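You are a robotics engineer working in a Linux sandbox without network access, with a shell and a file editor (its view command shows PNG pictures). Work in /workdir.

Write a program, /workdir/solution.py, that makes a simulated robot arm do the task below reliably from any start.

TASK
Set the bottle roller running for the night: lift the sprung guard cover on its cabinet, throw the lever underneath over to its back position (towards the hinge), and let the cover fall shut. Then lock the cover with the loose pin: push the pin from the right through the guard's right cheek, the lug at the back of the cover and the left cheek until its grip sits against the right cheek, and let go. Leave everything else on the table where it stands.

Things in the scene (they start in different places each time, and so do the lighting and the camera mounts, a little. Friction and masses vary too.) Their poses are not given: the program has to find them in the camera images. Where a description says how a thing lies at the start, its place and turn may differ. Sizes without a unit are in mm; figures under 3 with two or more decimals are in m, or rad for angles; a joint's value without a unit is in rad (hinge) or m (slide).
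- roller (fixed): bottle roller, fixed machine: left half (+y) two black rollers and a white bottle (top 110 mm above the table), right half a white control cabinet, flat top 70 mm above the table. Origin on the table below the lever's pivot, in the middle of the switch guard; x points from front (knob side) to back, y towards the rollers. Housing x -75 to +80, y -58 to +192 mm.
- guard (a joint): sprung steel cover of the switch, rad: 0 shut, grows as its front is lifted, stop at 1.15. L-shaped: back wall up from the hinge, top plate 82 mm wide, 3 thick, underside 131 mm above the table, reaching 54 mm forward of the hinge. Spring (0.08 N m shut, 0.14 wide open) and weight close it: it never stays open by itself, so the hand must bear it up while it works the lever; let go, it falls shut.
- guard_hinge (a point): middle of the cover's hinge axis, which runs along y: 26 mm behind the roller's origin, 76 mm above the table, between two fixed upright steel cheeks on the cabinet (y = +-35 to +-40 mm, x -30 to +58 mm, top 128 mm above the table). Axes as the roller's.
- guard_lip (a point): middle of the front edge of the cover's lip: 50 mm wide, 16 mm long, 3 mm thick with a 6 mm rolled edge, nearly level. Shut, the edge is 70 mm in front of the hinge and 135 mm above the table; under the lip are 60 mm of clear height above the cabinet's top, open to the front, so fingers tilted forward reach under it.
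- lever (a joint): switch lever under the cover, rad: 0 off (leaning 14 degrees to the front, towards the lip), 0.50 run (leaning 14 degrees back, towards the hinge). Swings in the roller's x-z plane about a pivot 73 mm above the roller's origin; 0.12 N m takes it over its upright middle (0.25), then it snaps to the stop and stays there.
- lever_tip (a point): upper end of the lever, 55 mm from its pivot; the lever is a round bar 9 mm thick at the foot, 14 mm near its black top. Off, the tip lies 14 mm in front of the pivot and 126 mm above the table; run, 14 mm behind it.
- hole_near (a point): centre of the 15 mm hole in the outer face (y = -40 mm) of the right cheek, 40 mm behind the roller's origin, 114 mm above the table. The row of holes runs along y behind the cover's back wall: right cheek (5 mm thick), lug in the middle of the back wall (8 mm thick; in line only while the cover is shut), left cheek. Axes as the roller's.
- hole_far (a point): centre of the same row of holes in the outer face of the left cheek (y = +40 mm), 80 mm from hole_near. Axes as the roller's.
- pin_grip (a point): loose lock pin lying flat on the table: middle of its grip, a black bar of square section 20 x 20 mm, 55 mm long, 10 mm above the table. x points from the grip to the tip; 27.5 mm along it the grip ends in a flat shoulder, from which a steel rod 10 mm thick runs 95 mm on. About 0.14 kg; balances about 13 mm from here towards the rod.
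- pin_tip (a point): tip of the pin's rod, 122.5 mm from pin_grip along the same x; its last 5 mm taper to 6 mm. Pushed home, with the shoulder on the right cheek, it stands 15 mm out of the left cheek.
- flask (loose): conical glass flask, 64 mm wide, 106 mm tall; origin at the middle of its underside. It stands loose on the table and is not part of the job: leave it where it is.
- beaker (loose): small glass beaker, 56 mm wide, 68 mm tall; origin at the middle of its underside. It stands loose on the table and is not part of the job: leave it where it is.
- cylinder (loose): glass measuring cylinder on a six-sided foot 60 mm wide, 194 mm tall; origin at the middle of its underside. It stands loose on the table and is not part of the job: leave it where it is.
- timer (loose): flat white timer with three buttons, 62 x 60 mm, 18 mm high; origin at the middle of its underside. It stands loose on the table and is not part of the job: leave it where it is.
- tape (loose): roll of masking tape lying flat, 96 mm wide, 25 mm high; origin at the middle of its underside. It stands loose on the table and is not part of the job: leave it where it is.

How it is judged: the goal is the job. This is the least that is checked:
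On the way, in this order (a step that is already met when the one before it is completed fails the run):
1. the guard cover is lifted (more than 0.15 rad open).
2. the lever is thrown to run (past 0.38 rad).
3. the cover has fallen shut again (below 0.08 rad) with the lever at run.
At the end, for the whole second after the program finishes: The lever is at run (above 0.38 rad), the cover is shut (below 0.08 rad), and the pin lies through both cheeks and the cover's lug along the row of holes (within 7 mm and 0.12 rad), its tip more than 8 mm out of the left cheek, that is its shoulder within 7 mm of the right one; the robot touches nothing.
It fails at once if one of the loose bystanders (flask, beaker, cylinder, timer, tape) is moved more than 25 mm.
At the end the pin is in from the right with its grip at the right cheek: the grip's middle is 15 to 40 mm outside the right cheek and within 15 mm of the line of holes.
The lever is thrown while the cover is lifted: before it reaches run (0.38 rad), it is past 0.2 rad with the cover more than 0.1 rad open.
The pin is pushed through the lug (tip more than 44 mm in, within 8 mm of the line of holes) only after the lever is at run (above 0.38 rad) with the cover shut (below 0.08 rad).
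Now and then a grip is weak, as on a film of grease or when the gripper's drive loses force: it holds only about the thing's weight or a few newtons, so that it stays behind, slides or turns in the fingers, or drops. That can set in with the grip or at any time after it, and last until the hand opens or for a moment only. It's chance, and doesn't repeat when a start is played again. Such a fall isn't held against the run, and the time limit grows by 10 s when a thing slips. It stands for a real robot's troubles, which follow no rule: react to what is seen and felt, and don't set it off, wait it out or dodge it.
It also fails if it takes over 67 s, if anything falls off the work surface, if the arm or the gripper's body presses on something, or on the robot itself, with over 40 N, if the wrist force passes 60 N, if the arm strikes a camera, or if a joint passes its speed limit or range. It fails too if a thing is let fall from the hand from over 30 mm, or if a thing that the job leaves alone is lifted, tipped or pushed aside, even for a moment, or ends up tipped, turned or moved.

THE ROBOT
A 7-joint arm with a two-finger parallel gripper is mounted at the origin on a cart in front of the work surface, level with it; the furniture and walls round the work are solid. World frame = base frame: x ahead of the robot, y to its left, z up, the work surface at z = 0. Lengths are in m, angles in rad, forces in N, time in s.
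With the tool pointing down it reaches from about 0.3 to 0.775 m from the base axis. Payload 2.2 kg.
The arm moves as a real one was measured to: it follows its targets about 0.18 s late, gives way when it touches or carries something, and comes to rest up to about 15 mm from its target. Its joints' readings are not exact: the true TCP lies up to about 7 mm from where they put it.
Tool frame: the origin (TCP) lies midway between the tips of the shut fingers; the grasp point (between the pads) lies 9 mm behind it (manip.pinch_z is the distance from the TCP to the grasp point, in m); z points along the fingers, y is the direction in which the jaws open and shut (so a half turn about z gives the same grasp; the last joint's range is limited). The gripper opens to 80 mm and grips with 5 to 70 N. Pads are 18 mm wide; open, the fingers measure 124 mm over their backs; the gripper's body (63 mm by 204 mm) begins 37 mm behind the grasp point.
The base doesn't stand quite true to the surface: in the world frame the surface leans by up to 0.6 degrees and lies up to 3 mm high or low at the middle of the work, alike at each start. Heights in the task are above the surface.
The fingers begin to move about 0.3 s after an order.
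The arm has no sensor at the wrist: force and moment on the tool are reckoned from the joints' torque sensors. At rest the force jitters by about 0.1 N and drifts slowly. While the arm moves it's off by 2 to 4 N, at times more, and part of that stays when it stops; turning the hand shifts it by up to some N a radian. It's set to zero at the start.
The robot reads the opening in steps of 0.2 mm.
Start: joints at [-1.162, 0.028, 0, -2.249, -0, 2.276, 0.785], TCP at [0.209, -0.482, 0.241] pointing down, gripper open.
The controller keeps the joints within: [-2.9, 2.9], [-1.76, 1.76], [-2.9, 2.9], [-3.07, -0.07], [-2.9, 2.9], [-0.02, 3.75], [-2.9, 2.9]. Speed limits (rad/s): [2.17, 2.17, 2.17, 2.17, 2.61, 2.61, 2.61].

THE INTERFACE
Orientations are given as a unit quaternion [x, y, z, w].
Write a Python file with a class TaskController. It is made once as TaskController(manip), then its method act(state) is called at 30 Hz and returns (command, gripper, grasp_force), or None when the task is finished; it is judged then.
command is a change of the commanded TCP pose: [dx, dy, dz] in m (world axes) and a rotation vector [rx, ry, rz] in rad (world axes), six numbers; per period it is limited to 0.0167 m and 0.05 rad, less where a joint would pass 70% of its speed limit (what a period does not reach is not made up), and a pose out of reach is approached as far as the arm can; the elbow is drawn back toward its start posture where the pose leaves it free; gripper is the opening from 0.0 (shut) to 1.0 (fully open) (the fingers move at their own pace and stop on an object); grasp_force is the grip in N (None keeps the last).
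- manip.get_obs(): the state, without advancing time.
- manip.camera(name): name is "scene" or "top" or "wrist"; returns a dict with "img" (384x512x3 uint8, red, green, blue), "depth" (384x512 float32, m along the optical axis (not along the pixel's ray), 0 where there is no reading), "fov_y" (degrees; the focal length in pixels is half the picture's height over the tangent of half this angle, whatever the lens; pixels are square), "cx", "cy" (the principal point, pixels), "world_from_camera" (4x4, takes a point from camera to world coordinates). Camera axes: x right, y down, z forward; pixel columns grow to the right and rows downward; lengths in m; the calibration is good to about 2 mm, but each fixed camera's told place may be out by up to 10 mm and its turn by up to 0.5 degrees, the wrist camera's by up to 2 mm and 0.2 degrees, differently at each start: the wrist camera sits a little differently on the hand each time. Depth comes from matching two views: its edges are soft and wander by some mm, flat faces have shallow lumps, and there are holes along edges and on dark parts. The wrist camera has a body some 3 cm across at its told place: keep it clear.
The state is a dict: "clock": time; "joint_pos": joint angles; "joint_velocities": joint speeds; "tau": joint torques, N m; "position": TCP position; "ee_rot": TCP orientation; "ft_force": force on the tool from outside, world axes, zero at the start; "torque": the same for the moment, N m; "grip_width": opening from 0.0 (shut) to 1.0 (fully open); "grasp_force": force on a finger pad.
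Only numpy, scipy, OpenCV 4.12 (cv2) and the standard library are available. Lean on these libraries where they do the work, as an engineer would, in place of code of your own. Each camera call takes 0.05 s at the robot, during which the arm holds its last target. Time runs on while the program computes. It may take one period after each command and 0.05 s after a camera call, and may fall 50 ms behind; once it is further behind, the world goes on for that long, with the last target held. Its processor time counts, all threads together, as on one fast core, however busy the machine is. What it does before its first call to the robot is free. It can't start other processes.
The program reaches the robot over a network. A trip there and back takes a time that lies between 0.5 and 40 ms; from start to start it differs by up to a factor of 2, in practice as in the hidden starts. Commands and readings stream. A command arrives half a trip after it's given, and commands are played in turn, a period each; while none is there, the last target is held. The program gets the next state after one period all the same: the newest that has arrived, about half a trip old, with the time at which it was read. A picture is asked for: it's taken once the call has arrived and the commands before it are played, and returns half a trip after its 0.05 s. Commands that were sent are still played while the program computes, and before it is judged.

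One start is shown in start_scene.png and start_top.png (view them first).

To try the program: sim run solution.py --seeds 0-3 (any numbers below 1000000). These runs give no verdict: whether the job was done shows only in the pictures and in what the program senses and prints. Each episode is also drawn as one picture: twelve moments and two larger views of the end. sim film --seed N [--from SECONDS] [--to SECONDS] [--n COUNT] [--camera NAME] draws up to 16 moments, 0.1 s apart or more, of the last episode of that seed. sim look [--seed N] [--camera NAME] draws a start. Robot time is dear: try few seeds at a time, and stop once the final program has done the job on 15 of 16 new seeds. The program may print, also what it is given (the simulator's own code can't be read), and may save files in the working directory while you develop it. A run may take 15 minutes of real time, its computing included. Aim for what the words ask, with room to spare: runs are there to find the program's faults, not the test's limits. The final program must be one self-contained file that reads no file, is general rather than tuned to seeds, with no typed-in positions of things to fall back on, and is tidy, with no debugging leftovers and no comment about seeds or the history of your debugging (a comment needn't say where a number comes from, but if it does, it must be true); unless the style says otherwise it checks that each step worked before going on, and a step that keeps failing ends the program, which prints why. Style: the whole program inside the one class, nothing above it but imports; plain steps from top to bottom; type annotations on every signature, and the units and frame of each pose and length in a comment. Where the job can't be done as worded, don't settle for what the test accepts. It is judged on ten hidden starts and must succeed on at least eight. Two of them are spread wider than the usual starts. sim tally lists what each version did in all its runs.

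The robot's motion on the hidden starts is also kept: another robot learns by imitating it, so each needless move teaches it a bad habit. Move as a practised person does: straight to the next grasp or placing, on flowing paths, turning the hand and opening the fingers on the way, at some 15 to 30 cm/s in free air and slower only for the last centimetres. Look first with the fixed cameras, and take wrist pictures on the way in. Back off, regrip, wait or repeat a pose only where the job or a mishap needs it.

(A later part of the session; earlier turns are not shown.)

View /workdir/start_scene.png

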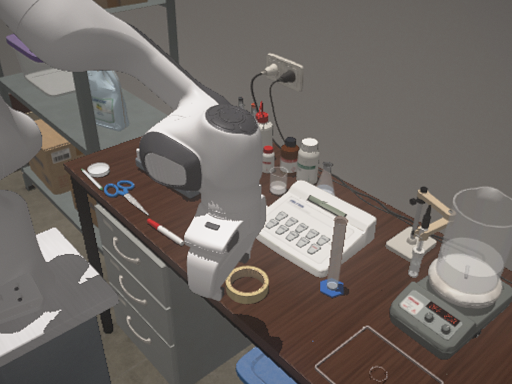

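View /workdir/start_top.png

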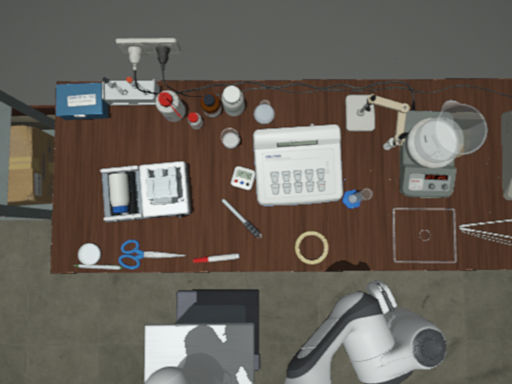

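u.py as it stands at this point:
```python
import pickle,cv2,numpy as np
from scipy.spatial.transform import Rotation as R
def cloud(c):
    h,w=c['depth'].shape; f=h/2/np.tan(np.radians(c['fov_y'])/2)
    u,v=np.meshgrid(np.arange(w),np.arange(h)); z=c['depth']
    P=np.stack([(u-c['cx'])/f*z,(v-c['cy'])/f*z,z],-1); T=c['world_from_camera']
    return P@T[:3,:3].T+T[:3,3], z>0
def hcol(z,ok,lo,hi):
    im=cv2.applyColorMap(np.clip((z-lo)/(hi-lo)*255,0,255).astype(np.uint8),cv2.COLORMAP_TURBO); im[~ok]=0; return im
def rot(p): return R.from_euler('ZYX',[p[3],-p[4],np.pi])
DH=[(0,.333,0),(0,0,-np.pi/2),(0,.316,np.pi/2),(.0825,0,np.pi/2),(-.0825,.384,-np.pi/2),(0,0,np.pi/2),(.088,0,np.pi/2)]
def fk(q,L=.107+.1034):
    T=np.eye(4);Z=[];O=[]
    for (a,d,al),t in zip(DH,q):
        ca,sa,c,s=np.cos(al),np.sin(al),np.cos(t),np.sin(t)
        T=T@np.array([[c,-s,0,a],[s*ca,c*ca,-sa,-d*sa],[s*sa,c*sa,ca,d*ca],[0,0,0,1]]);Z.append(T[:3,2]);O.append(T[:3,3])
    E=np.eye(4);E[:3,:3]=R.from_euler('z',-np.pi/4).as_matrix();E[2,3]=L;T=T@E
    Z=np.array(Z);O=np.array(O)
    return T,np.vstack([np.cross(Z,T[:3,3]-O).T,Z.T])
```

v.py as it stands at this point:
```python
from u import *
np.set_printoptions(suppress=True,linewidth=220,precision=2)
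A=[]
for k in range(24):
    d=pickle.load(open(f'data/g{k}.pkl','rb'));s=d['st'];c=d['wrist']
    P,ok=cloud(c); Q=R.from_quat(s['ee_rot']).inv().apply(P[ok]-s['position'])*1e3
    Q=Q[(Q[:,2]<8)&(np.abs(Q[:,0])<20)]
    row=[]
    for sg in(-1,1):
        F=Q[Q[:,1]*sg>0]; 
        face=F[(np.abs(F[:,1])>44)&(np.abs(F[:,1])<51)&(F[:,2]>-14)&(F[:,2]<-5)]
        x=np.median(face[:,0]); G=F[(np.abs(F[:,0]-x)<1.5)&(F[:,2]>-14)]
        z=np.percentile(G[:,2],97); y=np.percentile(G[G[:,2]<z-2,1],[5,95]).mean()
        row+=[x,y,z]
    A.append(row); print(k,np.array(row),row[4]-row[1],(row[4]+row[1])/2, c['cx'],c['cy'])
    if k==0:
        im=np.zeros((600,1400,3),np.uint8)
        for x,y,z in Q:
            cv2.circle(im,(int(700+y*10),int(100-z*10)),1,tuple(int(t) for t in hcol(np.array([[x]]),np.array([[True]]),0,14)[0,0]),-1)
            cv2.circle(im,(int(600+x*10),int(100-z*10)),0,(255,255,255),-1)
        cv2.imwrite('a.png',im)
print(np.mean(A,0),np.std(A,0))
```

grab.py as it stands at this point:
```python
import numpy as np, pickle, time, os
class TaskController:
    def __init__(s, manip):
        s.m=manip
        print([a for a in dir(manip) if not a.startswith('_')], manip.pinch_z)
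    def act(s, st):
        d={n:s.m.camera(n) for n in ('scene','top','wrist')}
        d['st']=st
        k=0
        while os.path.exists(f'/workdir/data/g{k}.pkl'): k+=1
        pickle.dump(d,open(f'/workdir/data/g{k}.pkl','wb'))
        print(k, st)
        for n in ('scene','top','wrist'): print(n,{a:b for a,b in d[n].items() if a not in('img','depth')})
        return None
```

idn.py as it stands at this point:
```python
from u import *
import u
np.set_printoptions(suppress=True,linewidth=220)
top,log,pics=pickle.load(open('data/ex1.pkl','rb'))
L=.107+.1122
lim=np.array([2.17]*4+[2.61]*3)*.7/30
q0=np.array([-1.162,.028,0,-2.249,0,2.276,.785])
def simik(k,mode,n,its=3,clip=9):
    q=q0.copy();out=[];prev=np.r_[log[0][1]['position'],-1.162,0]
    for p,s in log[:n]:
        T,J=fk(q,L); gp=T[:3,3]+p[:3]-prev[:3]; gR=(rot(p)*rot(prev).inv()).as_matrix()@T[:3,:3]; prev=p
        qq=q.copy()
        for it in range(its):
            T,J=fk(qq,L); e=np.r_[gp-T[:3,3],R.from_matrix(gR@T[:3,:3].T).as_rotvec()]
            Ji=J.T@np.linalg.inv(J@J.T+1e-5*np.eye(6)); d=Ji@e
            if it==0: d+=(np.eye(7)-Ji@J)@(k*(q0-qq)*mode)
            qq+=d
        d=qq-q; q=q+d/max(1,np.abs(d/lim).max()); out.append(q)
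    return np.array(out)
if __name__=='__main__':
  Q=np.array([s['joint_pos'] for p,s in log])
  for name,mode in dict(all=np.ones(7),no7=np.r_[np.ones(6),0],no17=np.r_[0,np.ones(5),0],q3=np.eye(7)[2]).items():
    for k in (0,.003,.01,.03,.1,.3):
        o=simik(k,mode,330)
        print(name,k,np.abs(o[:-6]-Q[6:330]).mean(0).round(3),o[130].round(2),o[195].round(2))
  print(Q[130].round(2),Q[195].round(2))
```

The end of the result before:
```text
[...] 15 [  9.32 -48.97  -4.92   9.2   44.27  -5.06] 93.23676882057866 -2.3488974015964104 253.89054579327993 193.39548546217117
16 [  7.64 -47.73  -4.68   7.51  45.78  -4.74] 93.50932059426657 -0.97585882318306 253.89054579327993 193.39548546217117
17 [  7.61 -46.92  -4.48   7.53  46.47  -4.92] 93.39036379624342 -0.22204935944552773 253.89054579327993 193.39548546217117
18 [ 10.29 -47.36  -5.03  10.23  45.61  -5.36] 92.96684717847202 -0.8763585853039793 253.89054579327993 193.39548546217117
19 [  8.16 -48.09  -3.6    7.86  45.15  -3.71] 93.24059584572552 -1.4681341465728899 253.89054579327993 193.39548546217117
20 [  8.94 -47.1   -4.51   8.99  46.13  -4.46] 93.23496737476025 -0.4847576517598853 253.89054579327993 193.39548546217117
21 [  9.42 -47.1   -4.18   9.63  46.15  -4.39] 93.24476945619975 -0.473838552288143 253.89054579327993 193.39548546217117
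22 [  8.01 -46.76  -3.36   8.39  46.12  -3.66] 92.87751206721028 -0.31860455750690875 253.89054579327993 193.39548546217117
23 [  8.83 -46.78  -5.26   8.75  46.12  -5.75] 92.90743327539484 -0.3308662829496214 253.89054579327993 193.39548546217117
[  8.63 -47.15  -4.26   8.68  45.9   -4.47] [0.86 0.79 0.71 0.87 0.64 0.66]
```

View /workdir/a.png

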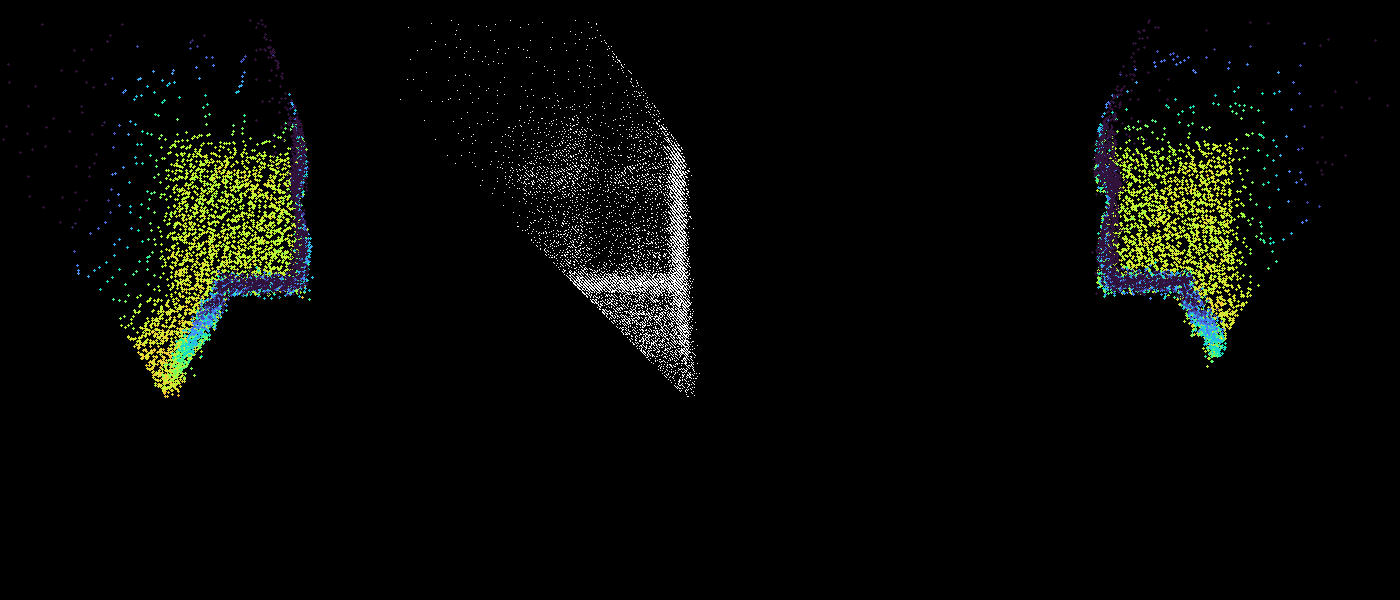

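```bash
cd /workdir; cat > p_see.py <<'E'
    # ------------------------------------------------------------------ pictures

    def _picture(self, name: str) -> dict[str, Any]:
        """Take a picture; add its cloud (m, world), log brightness and greyness (0 to 1)."""
        shot = self.manip.camera(name)
        pose = np.array(shot["world_from_camera"], float)
        pose[:3, 3] += pose[:3, :3] @ self.camera_shift[name]
        depth = shot["depth"]
        rows, columns = depth.shape
        focal = rows / 2 / np.tan(np.radians(shot["fov_y"]) / 2)
        lens = np.array([[focal, 0, shot["cx"]], [0, focal, shot["cy"]], [0, 0, 1]])
        u, v = np.meshgrid(np.arange(columns, dtype=np.float32), np.arange(rows, dtype=np.float32))
        unproject = np.c_[pose[:3, :3] @ np.linalg.inv(lens), pose[:3, 3]]
        cloud = cv2.transform(cv2.merge([u * depth, v * depth, depth]), unproject)
        cloud[depth <= 0] = np.nan
        red, green, blue = cv2.split(shot["img"].astype(np.float32))
        return {
            "pose": pose,
            "project": lens @ np.linalg.inv(pose)[:3],
            "cloud": cloud,
            "bright": np.log((red + green + blue) / 3 + 8),
            "grey": np.clip(1.2 - np.abs(red - blue) / (red + blue + 4) / 0.14, 0, 1),
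            "in_hand": cv2.dilate(((depth > 0) & (depth < 0.1)).astype(np.uint8), np.ones((15, 15))) > 0,
        }

    @staticmethod
    def _sample(picture: dict[str, Any], layer: np.ndarray, points: np.ndarray) -> np.ndarray:
        """Values of an image layer where points (m, world) appear; NaN outside or behind the fingers."""
        flat = points.reshape(-1, points.shape[-2], 3).astype(np.float32)
        pixels = cv2.perspectiveTransform(flat, picture["project"])
        layer = np.where(picture["in_hand"], np.float32(np.nan), layer)
        values = cv2.remap(layer, pixels, None, cv2.INTER_LINEAR, borderValue=np.nan)
        return values.reshape(points.shape[:-1])

    @staticmethod
    def _to_world(frame: np.ndarray, points: Any) -> np.ndarray:
        """Points (m) of an upright frame [x, y, z, yaw] (m, rad, world), in the world."""
        c, s = np.cos(frame[3]), np.sin(frame[3])
        return np.asarray(points) @ np.array([[c, s, 0], [-s, c, 0], [0, 0, 1]]) + frame[:3]

    @staticmethod
    def _to_frame(frame: np.ndarray, points: np.ndarray) -> np.ndarray:
        """World points (m) in an upright frame [x, y, z, yaw] (m, rad, world)."""
        c, s = np.cos(frame[3]), np.sin(frame[3])
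        return (points - frame[:3]) @ np.array([[c, -s, 0], [s, c, 0], [0, 0, 1]])

    @staticmethod
    def _points(picture: dict[str, Any], stride: int) -> np.ndarray:
        """The valid points (m, world) of every stride-th pixel."""
        points = picture["cloud"][::stride, ::stride].reshape(-1, 3)
        return points[np.isfinite(points[:, 2])]

    def _level(self, picture: dict[str, Any], near: np.ndarray, radius: float, band: float) -> np.ndarray | None:
        """Flat surface round a point (m, world): [slope along x, slope along y, its z there], or None."""
        offsets = self._points(picture, 4) - near
        offsets = offsets[(np.hypot(offsets[:, 0], offsets[:, 1]) < radius) & (np.abs(offsets[:, 2]) < band)]
        if len(offsets) < 150:
            return None
        terms = np.c_[offsets[:, :2], np.ones(len(offsets))]
        plane = np.array([0, 0, np.median(offsets[:, 2])])
        for tolerance in (band / 2, band / 4, band / 6):
            flat = np.abs(terms @ plane - offsets[:, 2]) < tolerance
            plane = np.linalg.lstsq(terms[flat], offsets[flat, 2], rcond=None)[0]
        return plane + [0, 0, near[2]]

    def _fit_edges(self, picture: dict[str, Any], frame: np.ndarray, edges: np.ndarray,
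                   reach: float) -> np.ndarray | None:
        """Slide and turn a frame [x, y, z, yaw] (m, rad, world) until its edges lie on the picture's.

        edges: rows [x0, y0, x1, y1, z] (m, in the frame); reach: m searched to each side.
        """
        spots, tangents = [], []
        for x0, y0, x1, y1, z in edges:
            length = np.hypot(x1 - x0, y1 - y0)
            count = max(3, int(length / 0.003))
            spots.append(np.linspace([x0, y0, z], [x1, y1, z], count))
            tangents.append(np.tile([(x1 - x0) / length, (y1 - y0) / length, 0], (count, 1)))
        spots, tangents = np.vstack(spots), np.vstack(tangents)
        normals = np.cross(tangents, [0, 0, 1])
        across = np.linspace(-reach, reach, 33)
        grid = (spots[:, None, None] + tangents[:, None, None] * np.linspace(-0.001, 0.001, 3)[:, None, None]
                + normals[:, None, None] * across[:, None])
        grid = self._to_world(frame, grid)
        contrast = 0.0
        for layer, weight in (("bright", 1.0), ("grey", 0.3)):
            profile = self._sample(picture, picture[layer], grid).mean(axis=1)
            contrast += weight * np.abs(gaussian_filter1d(profile, 1.5, axis=1, order=1))
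        seen = np.isfinite(contrast).all(axis=1) & (np.nan_to_num(contrast).max(axis=1) > 0.012)
        if seen.sum() < 15:
            return None
        found = across[contrast[seen].argmax(axis=1)]
        terms = np.c_[normals[:, :2], np.cross(spots, normals)[:, 2]][seen]
        terms, found = np.vstack([terms, np.diag([0.2, 0.2, 0.02])]), np.r_[found, 0, 0, 0]
        move = np.zeros(3)
        for scale in reach * np.array([1, 0.5, 0.25, 0.15, 0.15]):
            weights = (1 + ((terms @ move - found) / scale) ** 2) ** -0.5
            move = np.linalg.lstsq(terms * weights[:, None], found * weights, rcond=None)[0]
        return np.r_[self._to_world(frame, [move[0], move[1], 0]), frame[3] + move[2]]

    def _calibrate_wrist_camera(self) -> None:
        """Correct the wrist camera's told place by where it sees the open fingers' pads."""
        picture = self._picture("wrist")
        turn = Rotation.from_quat(self.state["ee_rot"]).as_matrix()
        x, y, z = ((self._points(picture, 1) - self.state["position"]) @ turn).T  # m, tool frame
        face = (np.abs(x - self.PAD_FACE) < 0.004) & (z > -0.014) & (z < -0.006)
        pads = [face & (np.abs(y - side * 0.0475) < 0.012) for side in (-1, 1)]
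        if min(pad.sum() for pad in pads) < 50:
            return
        middle = np.mean([np.percentile(y[pad], [10, 90]) for pad in pads])
        front = np.median(x[face & (np.abs(np.abs(y - middle) - 0.0475) < 0.0035)])
        self.camera_shift["wrist"] = picture["pose"][:3, :3].T @ turn @ [self.PAD_FACE - front, -middle, 0]

    # ------------------------------------------------------------------ finding the roller

    def _find_roller(self, picture: dict[str, Any]) -> np.ndarray:
        """The roller's frame [x, y, z, yaw] (m, rad, world), matched in the top camera's height map."""
        cell, corner, half = 0.004, np.array([0.25, -0.7]), 52  # m; m, world; cells
        points = self._points(picture, 1)
        index = np.round((points[:, :2] - corner) / cell).astype(int)
        inside = (index >= 0).all(axis=1) & (index < [170, 330]).all(axis=1)
        heights = np.full((170, 330), -1, np.float32)
        np.maximum.at(heights, tuple(index[inside].T), points[inside, 2])
        heights = np.clip(np.where(heights == -1, cv2.dilate(heights, np.ones((3, 3))), heights), 0, 0.16)
        grid = np.stack([*np.mgrid[-35:36, -half:half + 1], np.zeros((71, 2 * half + 1))], axis=-1) * cell
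        middle = np.array([0, 0.06, 0])  # m, roller frame: the template's centre
        best = (np.inf, None)
        for yaw in np.radians(np.arange(-45, 46, 3)):
            x, y, _ = np.moveaxis(self._to_frame(np.array([0, 0, 0, yaw]), grid) + middle, -1, 0)
            model = np.zeros(x.shape, np.float32)
            for x0, x1, y0, y1, top in self.ROLLER_BLOCKS:
                model[(x > x0) & (x < x1) & (y > y0) & (y < y1)] = top
            cost, _, (column, row), _ = cv2.minMaxLoc(cv2.matchTemplate(heights, model, cv2.TM_SQDIFF_NORMED))
            if cost < best[0]:
                centre = np.r_[corner + cell * np.array([row + 35, column + half]), 0, yaw]
                best = (cost, np.r_[self._to_world(centre, -middle), yaw])
        if best[0] > 0.35:
            raise RuntimeError("the top camera does not show the roller")
        return best[1]

    def _measure_roller(self, picture: dict[str, Any], roller: np.ndarray, reach: float) -> np.ndarray | None:
        """Refine the roller's frame (m, rad, world), known to within reach (m), on its shut cover."""
        x, y, z = self._to_frame(roller, self._points(picture, 3)).T
        plate = (np.abs(x) < 0.025) & (np.abs(y) < 0.035) & (np.abs(z - self.COVER_TOP) < 0.015)
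        if plate.sum() < 200:
            return None
        roller = roller + [0, 0, np.median(z[plate]) - self.COVER_TOP, 0]

        # Match the cover's outline in depth, then its edges in colour.
        cell = 0.001  # m
        margin = int(reach / cell)
        i, j = np.mgrid[-56 - margin:41 + margin, -52 - margin:53 + margin]
        grid = self._to_world(roller, np.stack([i * cell, j * cell, np.full(i.shape, self.COVER_TOP)], axis=-1))
        above = self._sample(picture, picture["cloud"][..., 2], grid) - grid[..., 2]
        level = (np.abs(above) < 0.004).astype(np.float32) - (above < -0.004)
        x, y = (k[margin:-margin, margin:-margin] * cell for k in (i, j))
        outline = np.full(x.shape, -1, np.float32)
        for x0, x1, y0, y1, _ in self.ROLLER_BLOCKS[-2:]:
            outline[(x > x0) & (x < x1) & (y > y0) & (y < y1)] = 1
        _, score, _, (column, row) = cv2.minMaxLoc(cv2.matchTemplate(level, outline, cv2.TM_CCORR))
        seen = np.abs(level[row:row + x.shape[0], column:column + x.shape[1]]).sum()
        if seen < 0.3 * outline.size or score < 0.7 * seen:
            return None
        roller = np.r_[self._to_world(roller, [(row - margin) * cell, (column - margin) * cell, 0]), roller[3]]
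        for edge_reach in (0.004, 0.002):
            if roller is not None:
                roller = self._fit_edges(picture, roller, self.GUARD_EDGES, edge_reach)
        return roller

    # ------------------------------------------------------------------ finding the pin

    def _pin_scores(self, picture: dict[str, Any], frames: np.ndarray) -> np.ndarray:
        """How much each frame [x, y, z, yaw] (m, rad, world) looks like a dark grip with a bright rod."""
        along = np.array([-0.021, -0.007, 0.007, 0.021, 0.035, 0.054, 0.074, 0.094, 0.114])  # m, pin frame
        beside = np.where(along < self.SHOULDER, 0.017, 0.012)  # m, pin frame
        x, y = np.tile(along, 3), np.r_[0 * beside, beside, -beside]
        c, s = np.cos(frames[:, 3:]), np.sin(frames[:, 3:])
        points = frames[:, None, :3] + np.stack([c * x - s * y, s * x + c * y, 0 * c * x], axis=-1)
        grey, bright = (self._sample(picture, picture[layer], points).reshape(-1, 3, len(along))
                        for layer in ("grey", "bright"))
        greyer = grey[:, 0] - np.fmax(grey[:, 1], grey[:, 2])
        brighter = np.clip((bright[:, 0] - np.fmax(bright[:, 1], bright[:, 2])) / 0.5, -1, 1)
        rod = np.nan_to_num((greyer + brighter)[:, 4:] / 2, nan=0.3).mean(axis=1)
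        darker = np.clip((np.fmax.reduce(bright[:, 0, 4:], axis=1)[:, None] - bright[:, 0, :4]) / 0.6, -1, 1)
        grip = np.nan_to_num(np.minimum(greyer[:, :4], darker), nan=0.3).mean(axis=1)
        return (np.minimum(rod, grip) + rod + grip) / 3

    def _find_pin(self, picture: dict[str, Any]) -> np.ndarray | None:
        """The lying pin's frame [x, y, z, yaw] (m, rad, world; the grip's middle) in a top picture."""
        x, y, z = np.moveaxis(picture["cloud"], -1, 0)
        dark_grey = cv2.erode(((picture["grey"] > 0.4) & (picture["bright"] < 4.8)).astype(np.uint8), np.ones((2, 2)))
        spots = picture["cloud"][(dark_grey > 0) & (np.abs(z - 0.015) < 0.025) & (x > 0.25) & (np.hypot(x, y) < 0.8)]
        yaws = np.radians(np.arange(-180, 180, 4))
        frames = np.c_[np.repeat(spots[:, :2], len(yaws), axis=0), np.full(len(spots) * len(yaws), 0.01),
                       np.tile(yaws, len(spots))].reshape(len(spots), len(yaws), 4)
        if len(spots) == 0:
            return None
        ahead = np.stack([np.cos(yaws), np.sin(yaws), 0 * yaws], axis=-1)
        rod = [self._sample(picture, picture["grey"], frames[..., :3] + k * ahead) > 0.4 for k in (0.05, 0.1)]
        frames = frames[rod[0] & rod[1]][:30000]
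        if len(frames) == 0:
            return None
        scores = self._pin_scores(picture, frames)
        self.dbg = scores.max(), len(spots), len(frames), scores[np.linalg.norm(frames[:,:2]-frames[scores.argmax(),:2],axis=1)>.05].max()
        return frames[scores.argmax()] if scores.max() > 0.3 else None

    def _measure_pin(self, picture: dict[str, Any], pin: np.ndarray) -> np.ndarray | None:
        """Refine the lying pin's frame (m, rad, world) in a wrist picture."""
        table = self._level(picture, pin[:3] - [0, 0, 0.01], 0.12, 0.015)
        if table is None:
            return None
        shifts = np.mgrid[-0.021:0.022:0.003, -0.021:0.022:0.003, 0:1, -0.15:0.16:0.05].reshape(4, -1).T
        frames = np.r_[pin[:2], table[2] + 0.01, pin[3]] + shifts
        scores = self._pin_scores(picture, frames)
        self.dbg = scores.max()
        if scores.max() < 0.45:
            return None
        pin = frames[scores > scores.max() - 0.03].mean(axis=0)
        for reach in (0.006, 0.003):
            if pin is not None:
                pin = self._fit_edges(picture, pin, self.PIN_EDGES, reach)
        return pin
E
cat > p_const.py <<'E'
    # The roller, in its own frame (m). Blocks: [x0, x1, y0, y1, top]; the last two are the cover and its lip.
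    COVER_TOP = 0.134
    ROLLER_BLOCKS = ((-0.075, 0.080, -0.058, 0.192, 0.070), (-0.055, 0.060, 0.115, 0.165, 0.100),
                     (-0.028, 0.0275, -0.041, 0.041, COVER_TOP), (-0.046, -0.0275, -0.025, 0.025, COVER_TOP))
    # Level edges of the cover's plate and of the cheeks' tops: [x0, y0, x1, y1, z].
    GUARD_EDGES = np.array([
        [-0.025, -0.041, 0.025, -0.041, 0.1335], [-0.025, 0.041, 0.025, 0.041, 0.1335],
        [-0.028, -0.039, -0.028, -0.028, 0.1335], [-0.028, 0.028, -0.028, 0.039, 0.1335],
        [0.0275, -0.032, 0.0275, 0.032, 0.1335],
        [0.058, -0.0385, 0.058, -0.0365, 0.128], [0.058, 0.0365, 0.058, 0.0385, 0.128]])

    # The pin, in its own frame (m): x of the shoulder and of the tip, and the edges of grip and rod.
    SHOULDER, TIP = 0.0275, 0.1225
    PIN_EDGES = np.array([
        [0.033, -0.005, 0.112, -0.005, 0], [0.033, 0.005, 0.112, 0.005, 0],
        [-0.022, -0.010, 0.022, -0.010, 0.007], [-0.022, 0.010, 0.022, 0.010, 0.007],
        [SHOULDER, -0.002, SHOULDER, 0.002, 0.007], [TIP, -0.001, TIP, 0.001, 0]])

    PAD_FACE = 0.0087  # m, tool frame: x of the pads' sides that face the wrist camera
E
cat > p_head.py <<'E'
from typing import Any, Callable, Iterator

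import cv2
import numpy as np
from scipy.ndimage import gaussian_filter1d
from scipy.spatial.transform import Rotation


E
cat > t1.py <<'E'
from u import *
import time
np.set_printoptions(suppress=True,linewidth=220,precision=4)
exec(open('p_head.py').read()+'class C:\n'+open('p_const.py').read()+open('p_see.py').read())
class M:
    def camera(s,n): return s.d[n]
c=C();c.manip=M()
def draw(c,pic,img,frame,edges,f=1):
    for x0,y0,x1,y1,z in edges:
        p=c._to_world(frame,[[x0,y0,z],[x1,y1,z]]); q=cv2.perspectiveTransform(p[None],pic['project'])[0]
        q=((q+.5)*f-.5)*16
        cv2.line(img,tuple(q[0].astype(int).tolist()),tuple(q[1].astype(int).tolist()),(0,255,0),1,cv2.LINE_AA,4)
if __name__=='__main__':
  ims=[];res=[]
  for k in range(24):
    d=c.manip.d=pickle.load(open(f'data/g{k}.pkl','rb')); c.state=d['st']; c.camera_shift={'top':np.zeros(3),'wrist':np.zeros(3)}
    t=time.process_time(); c._calibrate_wrist_camera();t1=time.process_time()
    p=c._picture('top'); tb=c._level(p,np.array([.5,-.1,0]),.4,.03); c.camera_shift['top']=-tb[2]*p['pose'][2,:3]; p=c._picture('top')
    t2=time.process_time(); r=c._find_roller(p); t3=time.process_time(); pin=c._find_pin(p); t4=time.process_time()
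    P=c._points(p,1); P=P[(P[:,2]>.04)&(P[:,0]>.33)]; cl=[]
    for sg in (0,np.pi):
        x,y,z=c._to_frame(np.r_[c._to_world(pin,[.011,0,-.008]),pin[3]+sg],P).T
        body=np.maximum(np.maximum(abs(x)-.0315,abs(y)-.102),.046-z).min(); cam=np.maximum(np.hypot(x-.07,y)-.022,.072-z).min(); cl+=[body,cam]
    print(k,r,pin,np.array(c.dbg),np.array(cl),np.diff([t,t1,t2,t3,t4]).round(3)); res.append((r,pin))
    im=cv2.resize(d['top']['img'][...,::-1],None,fx=1.4,fy=1.4); draw(c,p,im,r,c.GUARD_EDGES,1.4); draw(c,p,im,pin,c.PIN_EDGES,1.4); ims.append(im[150:410,120:560])
  pickle.dump(res,open('data/res.pkl','wb'))
  cv2.imwrite('a.png',np.vstack([np.hstack(ims[i:i+4]) for i in range(0,24,4)]))
  top,log,pics=pickle.load(open('data/ex1.pkl','rb')); d=c.manip.d=pickle.load(open(f'data/g0.pkl','rb')); c.state=d['st'];c.camera_shift['wrist']*=0; c._calibrate_wrist_camera()
  ims=[]
  for i,(w,_,_) in enumerate(pics):
    c.manip.d={'wrist':w}; p=c._picture('wrist'); t=time.process_time(); r=c._measure_roller(p,res[0][0],.025); t1=time.process_time(); pin=c._measure_pin(p,res[0][1]); print(i,r,pin,c.dbg,t1-t,time.process_time()-t1)
    im=w['img'][...,::-1].copy()
    if r is not None: draw(c,p,im,r,c.GUARD_EDGES)
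    if pin is not None: draw(c,p,im,pin,c.PIN_EDGES)
    ims.append(im)
  cv2.imwrite('b.png',np.vstack([np.hstack(ims[i:i+4]) for i in range(0,16,4)]))
E
OMP_NUM_THREADS=1 python3 t1.py
```

View /workdir/a.png

View /workdir/b.png

```text
0 [ 0.5935  0.0693  0.     -0.2094] [ 0.4564 -0.3719  0.01   -3.0718] [   0.9805  196.     3321.        0.3497] [0.0316 0.1422 0.0316 0.0301] [0.065 0.014 0.074 0.011]
1 [ 0.5686  0.0727  0.     -0.1571] [ 0.3924 -0.2563  0.01   -1.2566] [   0.9906  341.     4621.        0.4546] [0.0351 0.1016 0.0351 0.1486] [0.018 0.01  0.069 0.016]
2 [0.5705 0.1533 0.     0.2094] [ 0.4402 -0.3809  0.01   -1.2566] [   0.9872  278.     3940.        0.3085] [0.0069 0.0453 0.0069 0.0958] [0.019 0.014 0.081 0.016]
3 [ 0.5517  0.1043  0.     -0.1047] [ 0.342  -0.3805  0.01    1.1868] [   0.9448  304.     6805.        0.5381] [0.0493 0.1455 0.0493 0.1369] [0.021 0.014 0.07  0.024]
4 [ 0.5966  0.0967  0.     -0.1571] [ 0.4117 -0.3022  0.01    1.5359] [   0.9353  388.     4699.        0.3292] [0.0056 0.0782 0.0056 0.075 ] [0.019 0.011 0.067 0.017]
5 [ 0.5477  0.0923  0.     -0.1047] [ 0.4369 -0.3215  0.01   -1.6057] [   0.9988  252.     1906.        0.2826] [0.0071 0.1046 0.0071 0.0895] [0.039 0.014 0.085 0.011]
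6 [ 0.5789  0.0721  0.     -0.0524] [ 0.3975 -0.1824  0.01    1.4661] [   0.9995  399.     5259.        0.2579] [0.0371 0.1363 0.0371 0.1126] [0.019 0.013 0.077 0.02 ]
7 [0.586 0.116 0.    0.   ] [ 0.3606 -0.305   0.01    0.9774] [   0.9645  377.     5945.        0.3641] [0.0639 0.1131 0.0639 0.1604] [0.059 0.019 0.133 0.031]
8 [0.5763 0.1003 0.     0.1047] [ 0.4464 -0.1575  0.01    1.6755] [    0.9246   543.     10981.         0.2902] [0.0137 0.1111 0.0137 0.0415] [0.037 0.019 0.131 0.052]
9 [0.6114 0.0767 0.     0.1571] [ 0.4842 -0.023   0.01   -1.9548] [   0.9496  383.     5110.        0.3161] [0.0358 0.1125 0.0358 0.0108] [0.026 0.015 0.076 0.022]
10 [ 0.6006  0.0687  0.     -0.1571] [ 0.4277 -0.3096  0.01   -2.4435] [   0.9668  170.     1945.        0.509 ] [0.0515 0.1462 0.0515 0.0521] [0.022 0.013 0.073 0.009]
11 [ 0.5606  0.0487  0.     -0.1571] [ 0.4639 -0.1275  0.01   -2.5133] [   0.9992  268.     2102.        0.2363] [0.0065 0.1264 0.0065 0.0699] [0.018 0.013 0.079 0.01 ]
12 [ 0.5646  0.1527  0.     -0.1571] [ 0.4442 -0.3786  0.01    1.6755] [   0.9351  291.     3444.        0.5572] [0.0054 0.0884 0.0054 0.0379] [0.03  0.013 0.077 0.014]
13 [0.5945 0.0893 0.     0.2094] [ 0.4688 -0.0408  0.01   -1.6755] [   0.9845  166.     1892.        0.1348] [0.0365 0.0807 0.0365 0.0309] [0.021 0.013 0.081 0.009]
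14 [ 0.6037  0.1403  0.     -0.1047] [ 0.3476 -0.3768  0.01   -0.9076] [   0.9813  316.     7468.        0.4207] [0.0768 0.1168 0.0768 0.2254] [0.016 0.012 0.075 0.025]
15 [ 0.5886  0.1327  0.     -0.1571] [ 0.5588 -0.0373  0.01   -3.0718] [   1.      313.     3412.        0.2519] [0.0081 0.1172 0.0081 0.0518] [0.018 0.012 0.085 0.013]
16 [ 0.5877  0.1043  0.     -0.1047] [ 0.4312 -0.1604  0.01    0.8378] [   0.8867  365.     4157.        0.5395] [0.0116 0.1029 0.0116 0.1152] [0.019 0.014 0.077 0.016]
17 [ 0.5766  0.1247  0.     -0.1571] [ 0.5427 -0.1071  0.01   -3.0718] [   0.9384  285.     3993.        0.4003] [0.0038 0.0996 0.0038 0.0334] [0.02  0.013 0.086 0.017]
18 [ 0.5869  0.0641  0.     -0.0524] [ 0.4429 -0.1727  0.01   -2.1642] [   1.      437.     6532.        0.4144] [0.002  0.1087 0.002  0.0684] [0.02  0.015 0.079 0.024]
19 [ 0.5766  0.1527  0.     -0.1571] [ 0.4636 -0.1305  0.01   -1.885 ] [   1.      329.     3381.        0.3352] [0.0026 0.0814 0.0026 0.0957] [0.019 0.015 0.081 0.014]
Traceback (most recent call last):
  File "/workdir/t1.py", line 22, in <module>
    x,y,z=c._to_frame(np.r_[c._to_world(pin,[.011,0,-.008]),pin[3]+sg],P).T
                            ~~~~~~~~~~~^^^^^^^^^^^^^^^^^^^^
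  File "<string>", line 66, in _to_world
TypeError: 'NoneType' object is not subscriptable
```

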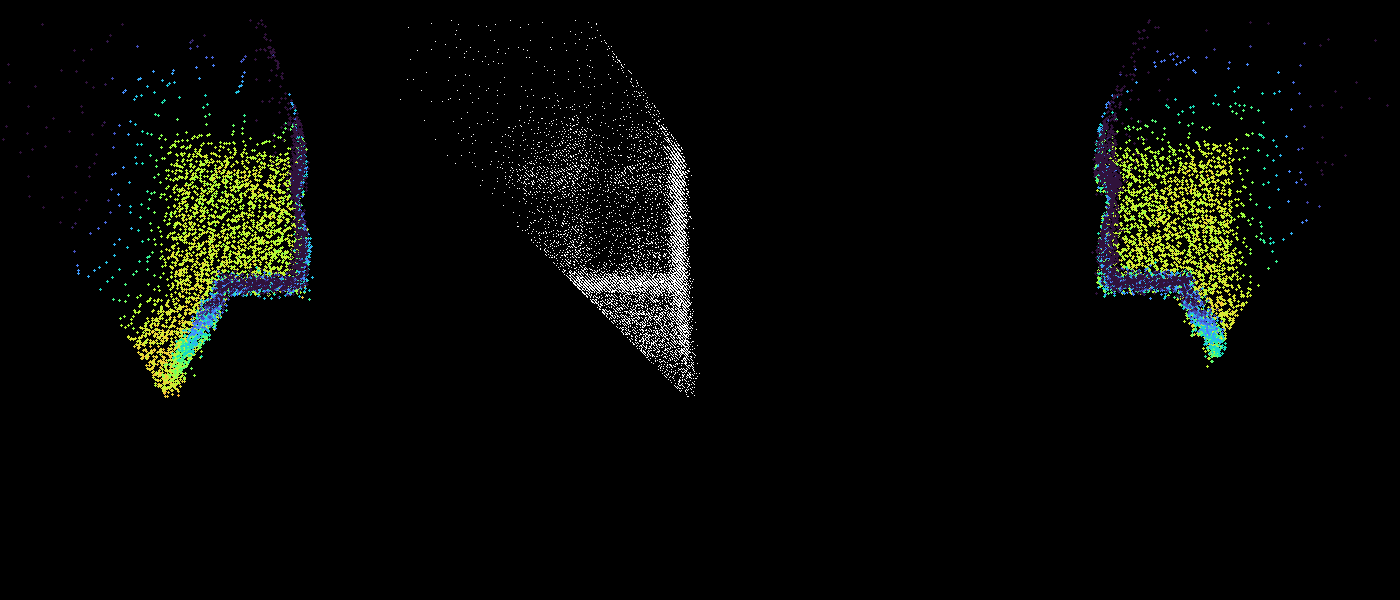

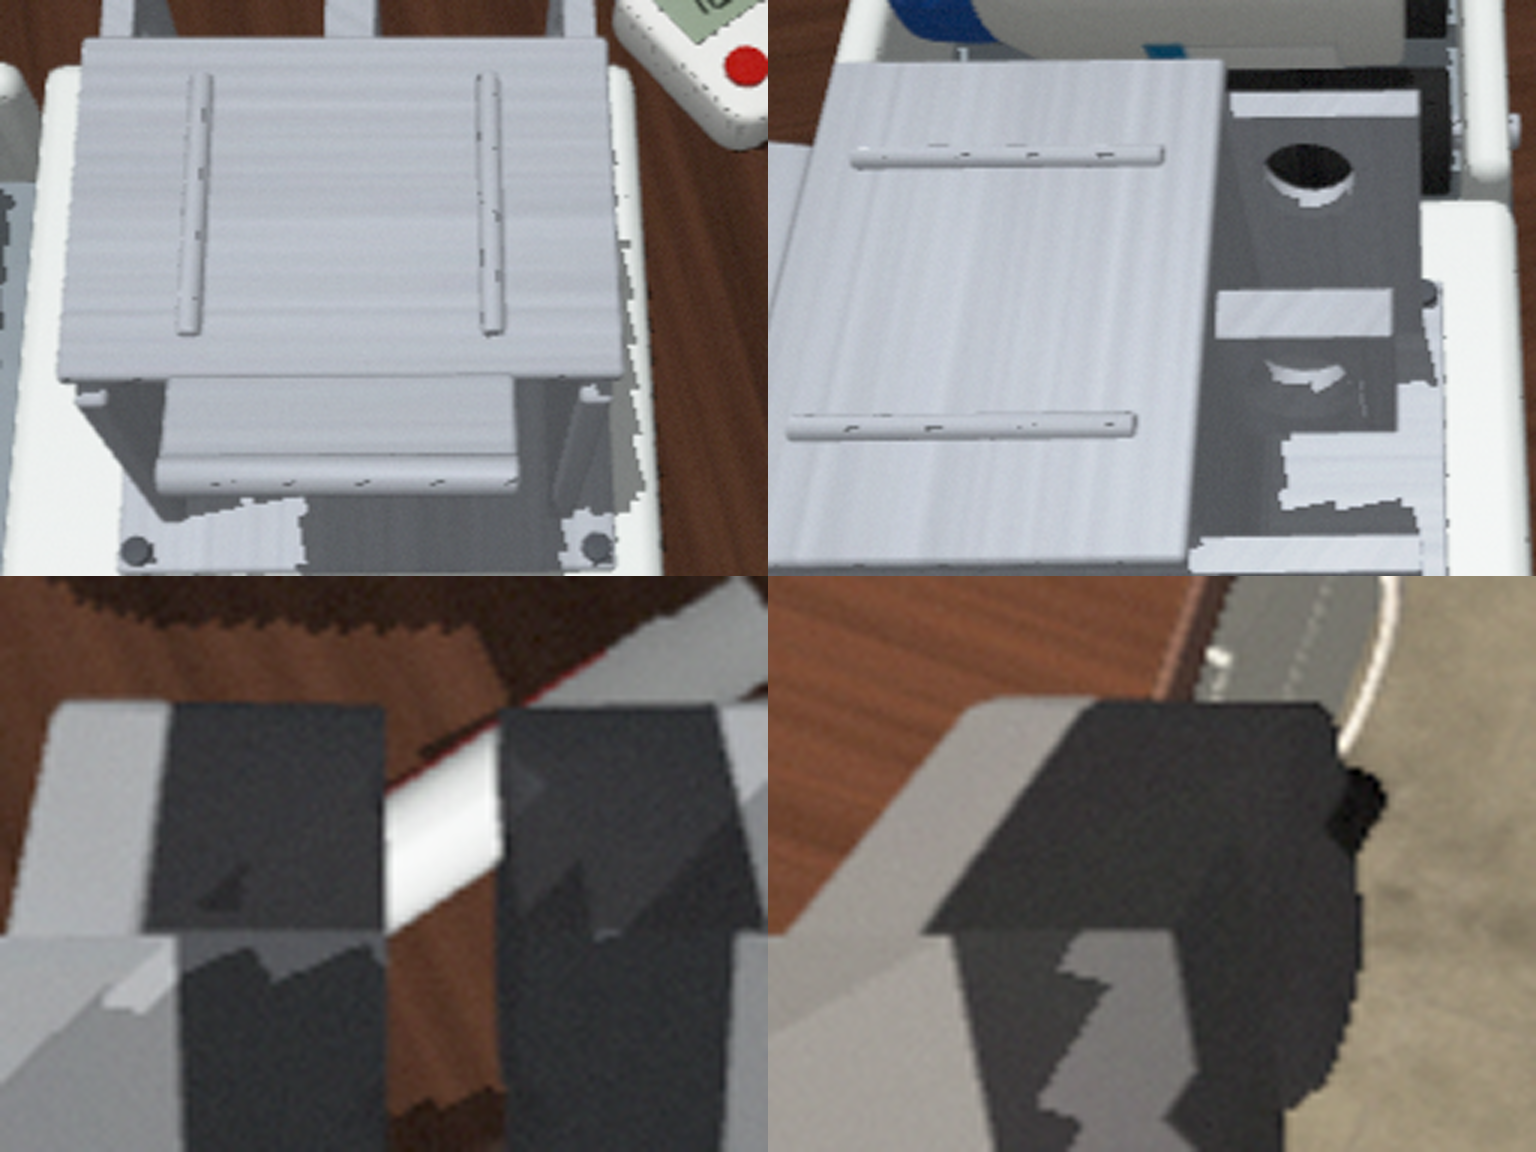

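```bash
cd /workdir; cat > v.py <<'E'
from t1 import *
ims=[]
for k,(u,v) in ((20,(240,228)),(23,(335,248)),(14,(345,247))):
    d=c.manip.d=pickle.load(open(f'data/g{k}.pkl','rb')); c.camera_shift={'top':np.zeros(3)}
    p=c._picture('top'); print(c._find_pin(p),c.dbg)
    sl=np.s_[v-25:v+25,u-35:u+35]
    ims.append(cv2.resize(np.hstack([d['top']['img'][sl][...,::-1],hcol(p['grey'][sl],p['grey'][sl]>-1,0,1),hcol(p['cloud'][sl][...,2],np.isfinite(p['cloud'][sl][...,2]),-.02,.04)]),None,fx=7,fy=7,interpolation=0))
    if k==20: print(d['top']['img'][v-2:v+14,u+15])
cv2.imwrite('a.png',np.vstack(ims))
E
python3 v.py
```

View /workdir/a.png

```text
None (np.float32(0.14707549), 1053, 30000, np.float32(0.094671875))
[[90 62 48]
 [89 61 47]
 [87 60 46]
 [60 45 38]
 [44 44 46]
 [46 48 51]
 [47 50 52]
 [44 45 47]
 [37 38 41]
 [34 35 37]
 [36 31 32]
 [48 35 30]
 [52 38 30]
 [51 36 28]
 [51 36 28]
 [50 36 28]]
[ 0.4118 -0.4593  0.01    2.4435] (np.float32(0.9534984), 253, 3698, np.float32(0.50650716))
[ 0.3505 -0.3741  0.01   -0.9774] (np.float32(0.973635), 297, 7123, np.float32(0.39124373))
/workdir/u.py:9: RuntimeWarning: invalid value encountered in cast
  im=cv2.applyColorMap(np.clip((z-lo)/(hi-lo)*255,0,255).astype(np.uint8),cv2.COLORMAP_TURBO); im[~ok]=0; return im
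```

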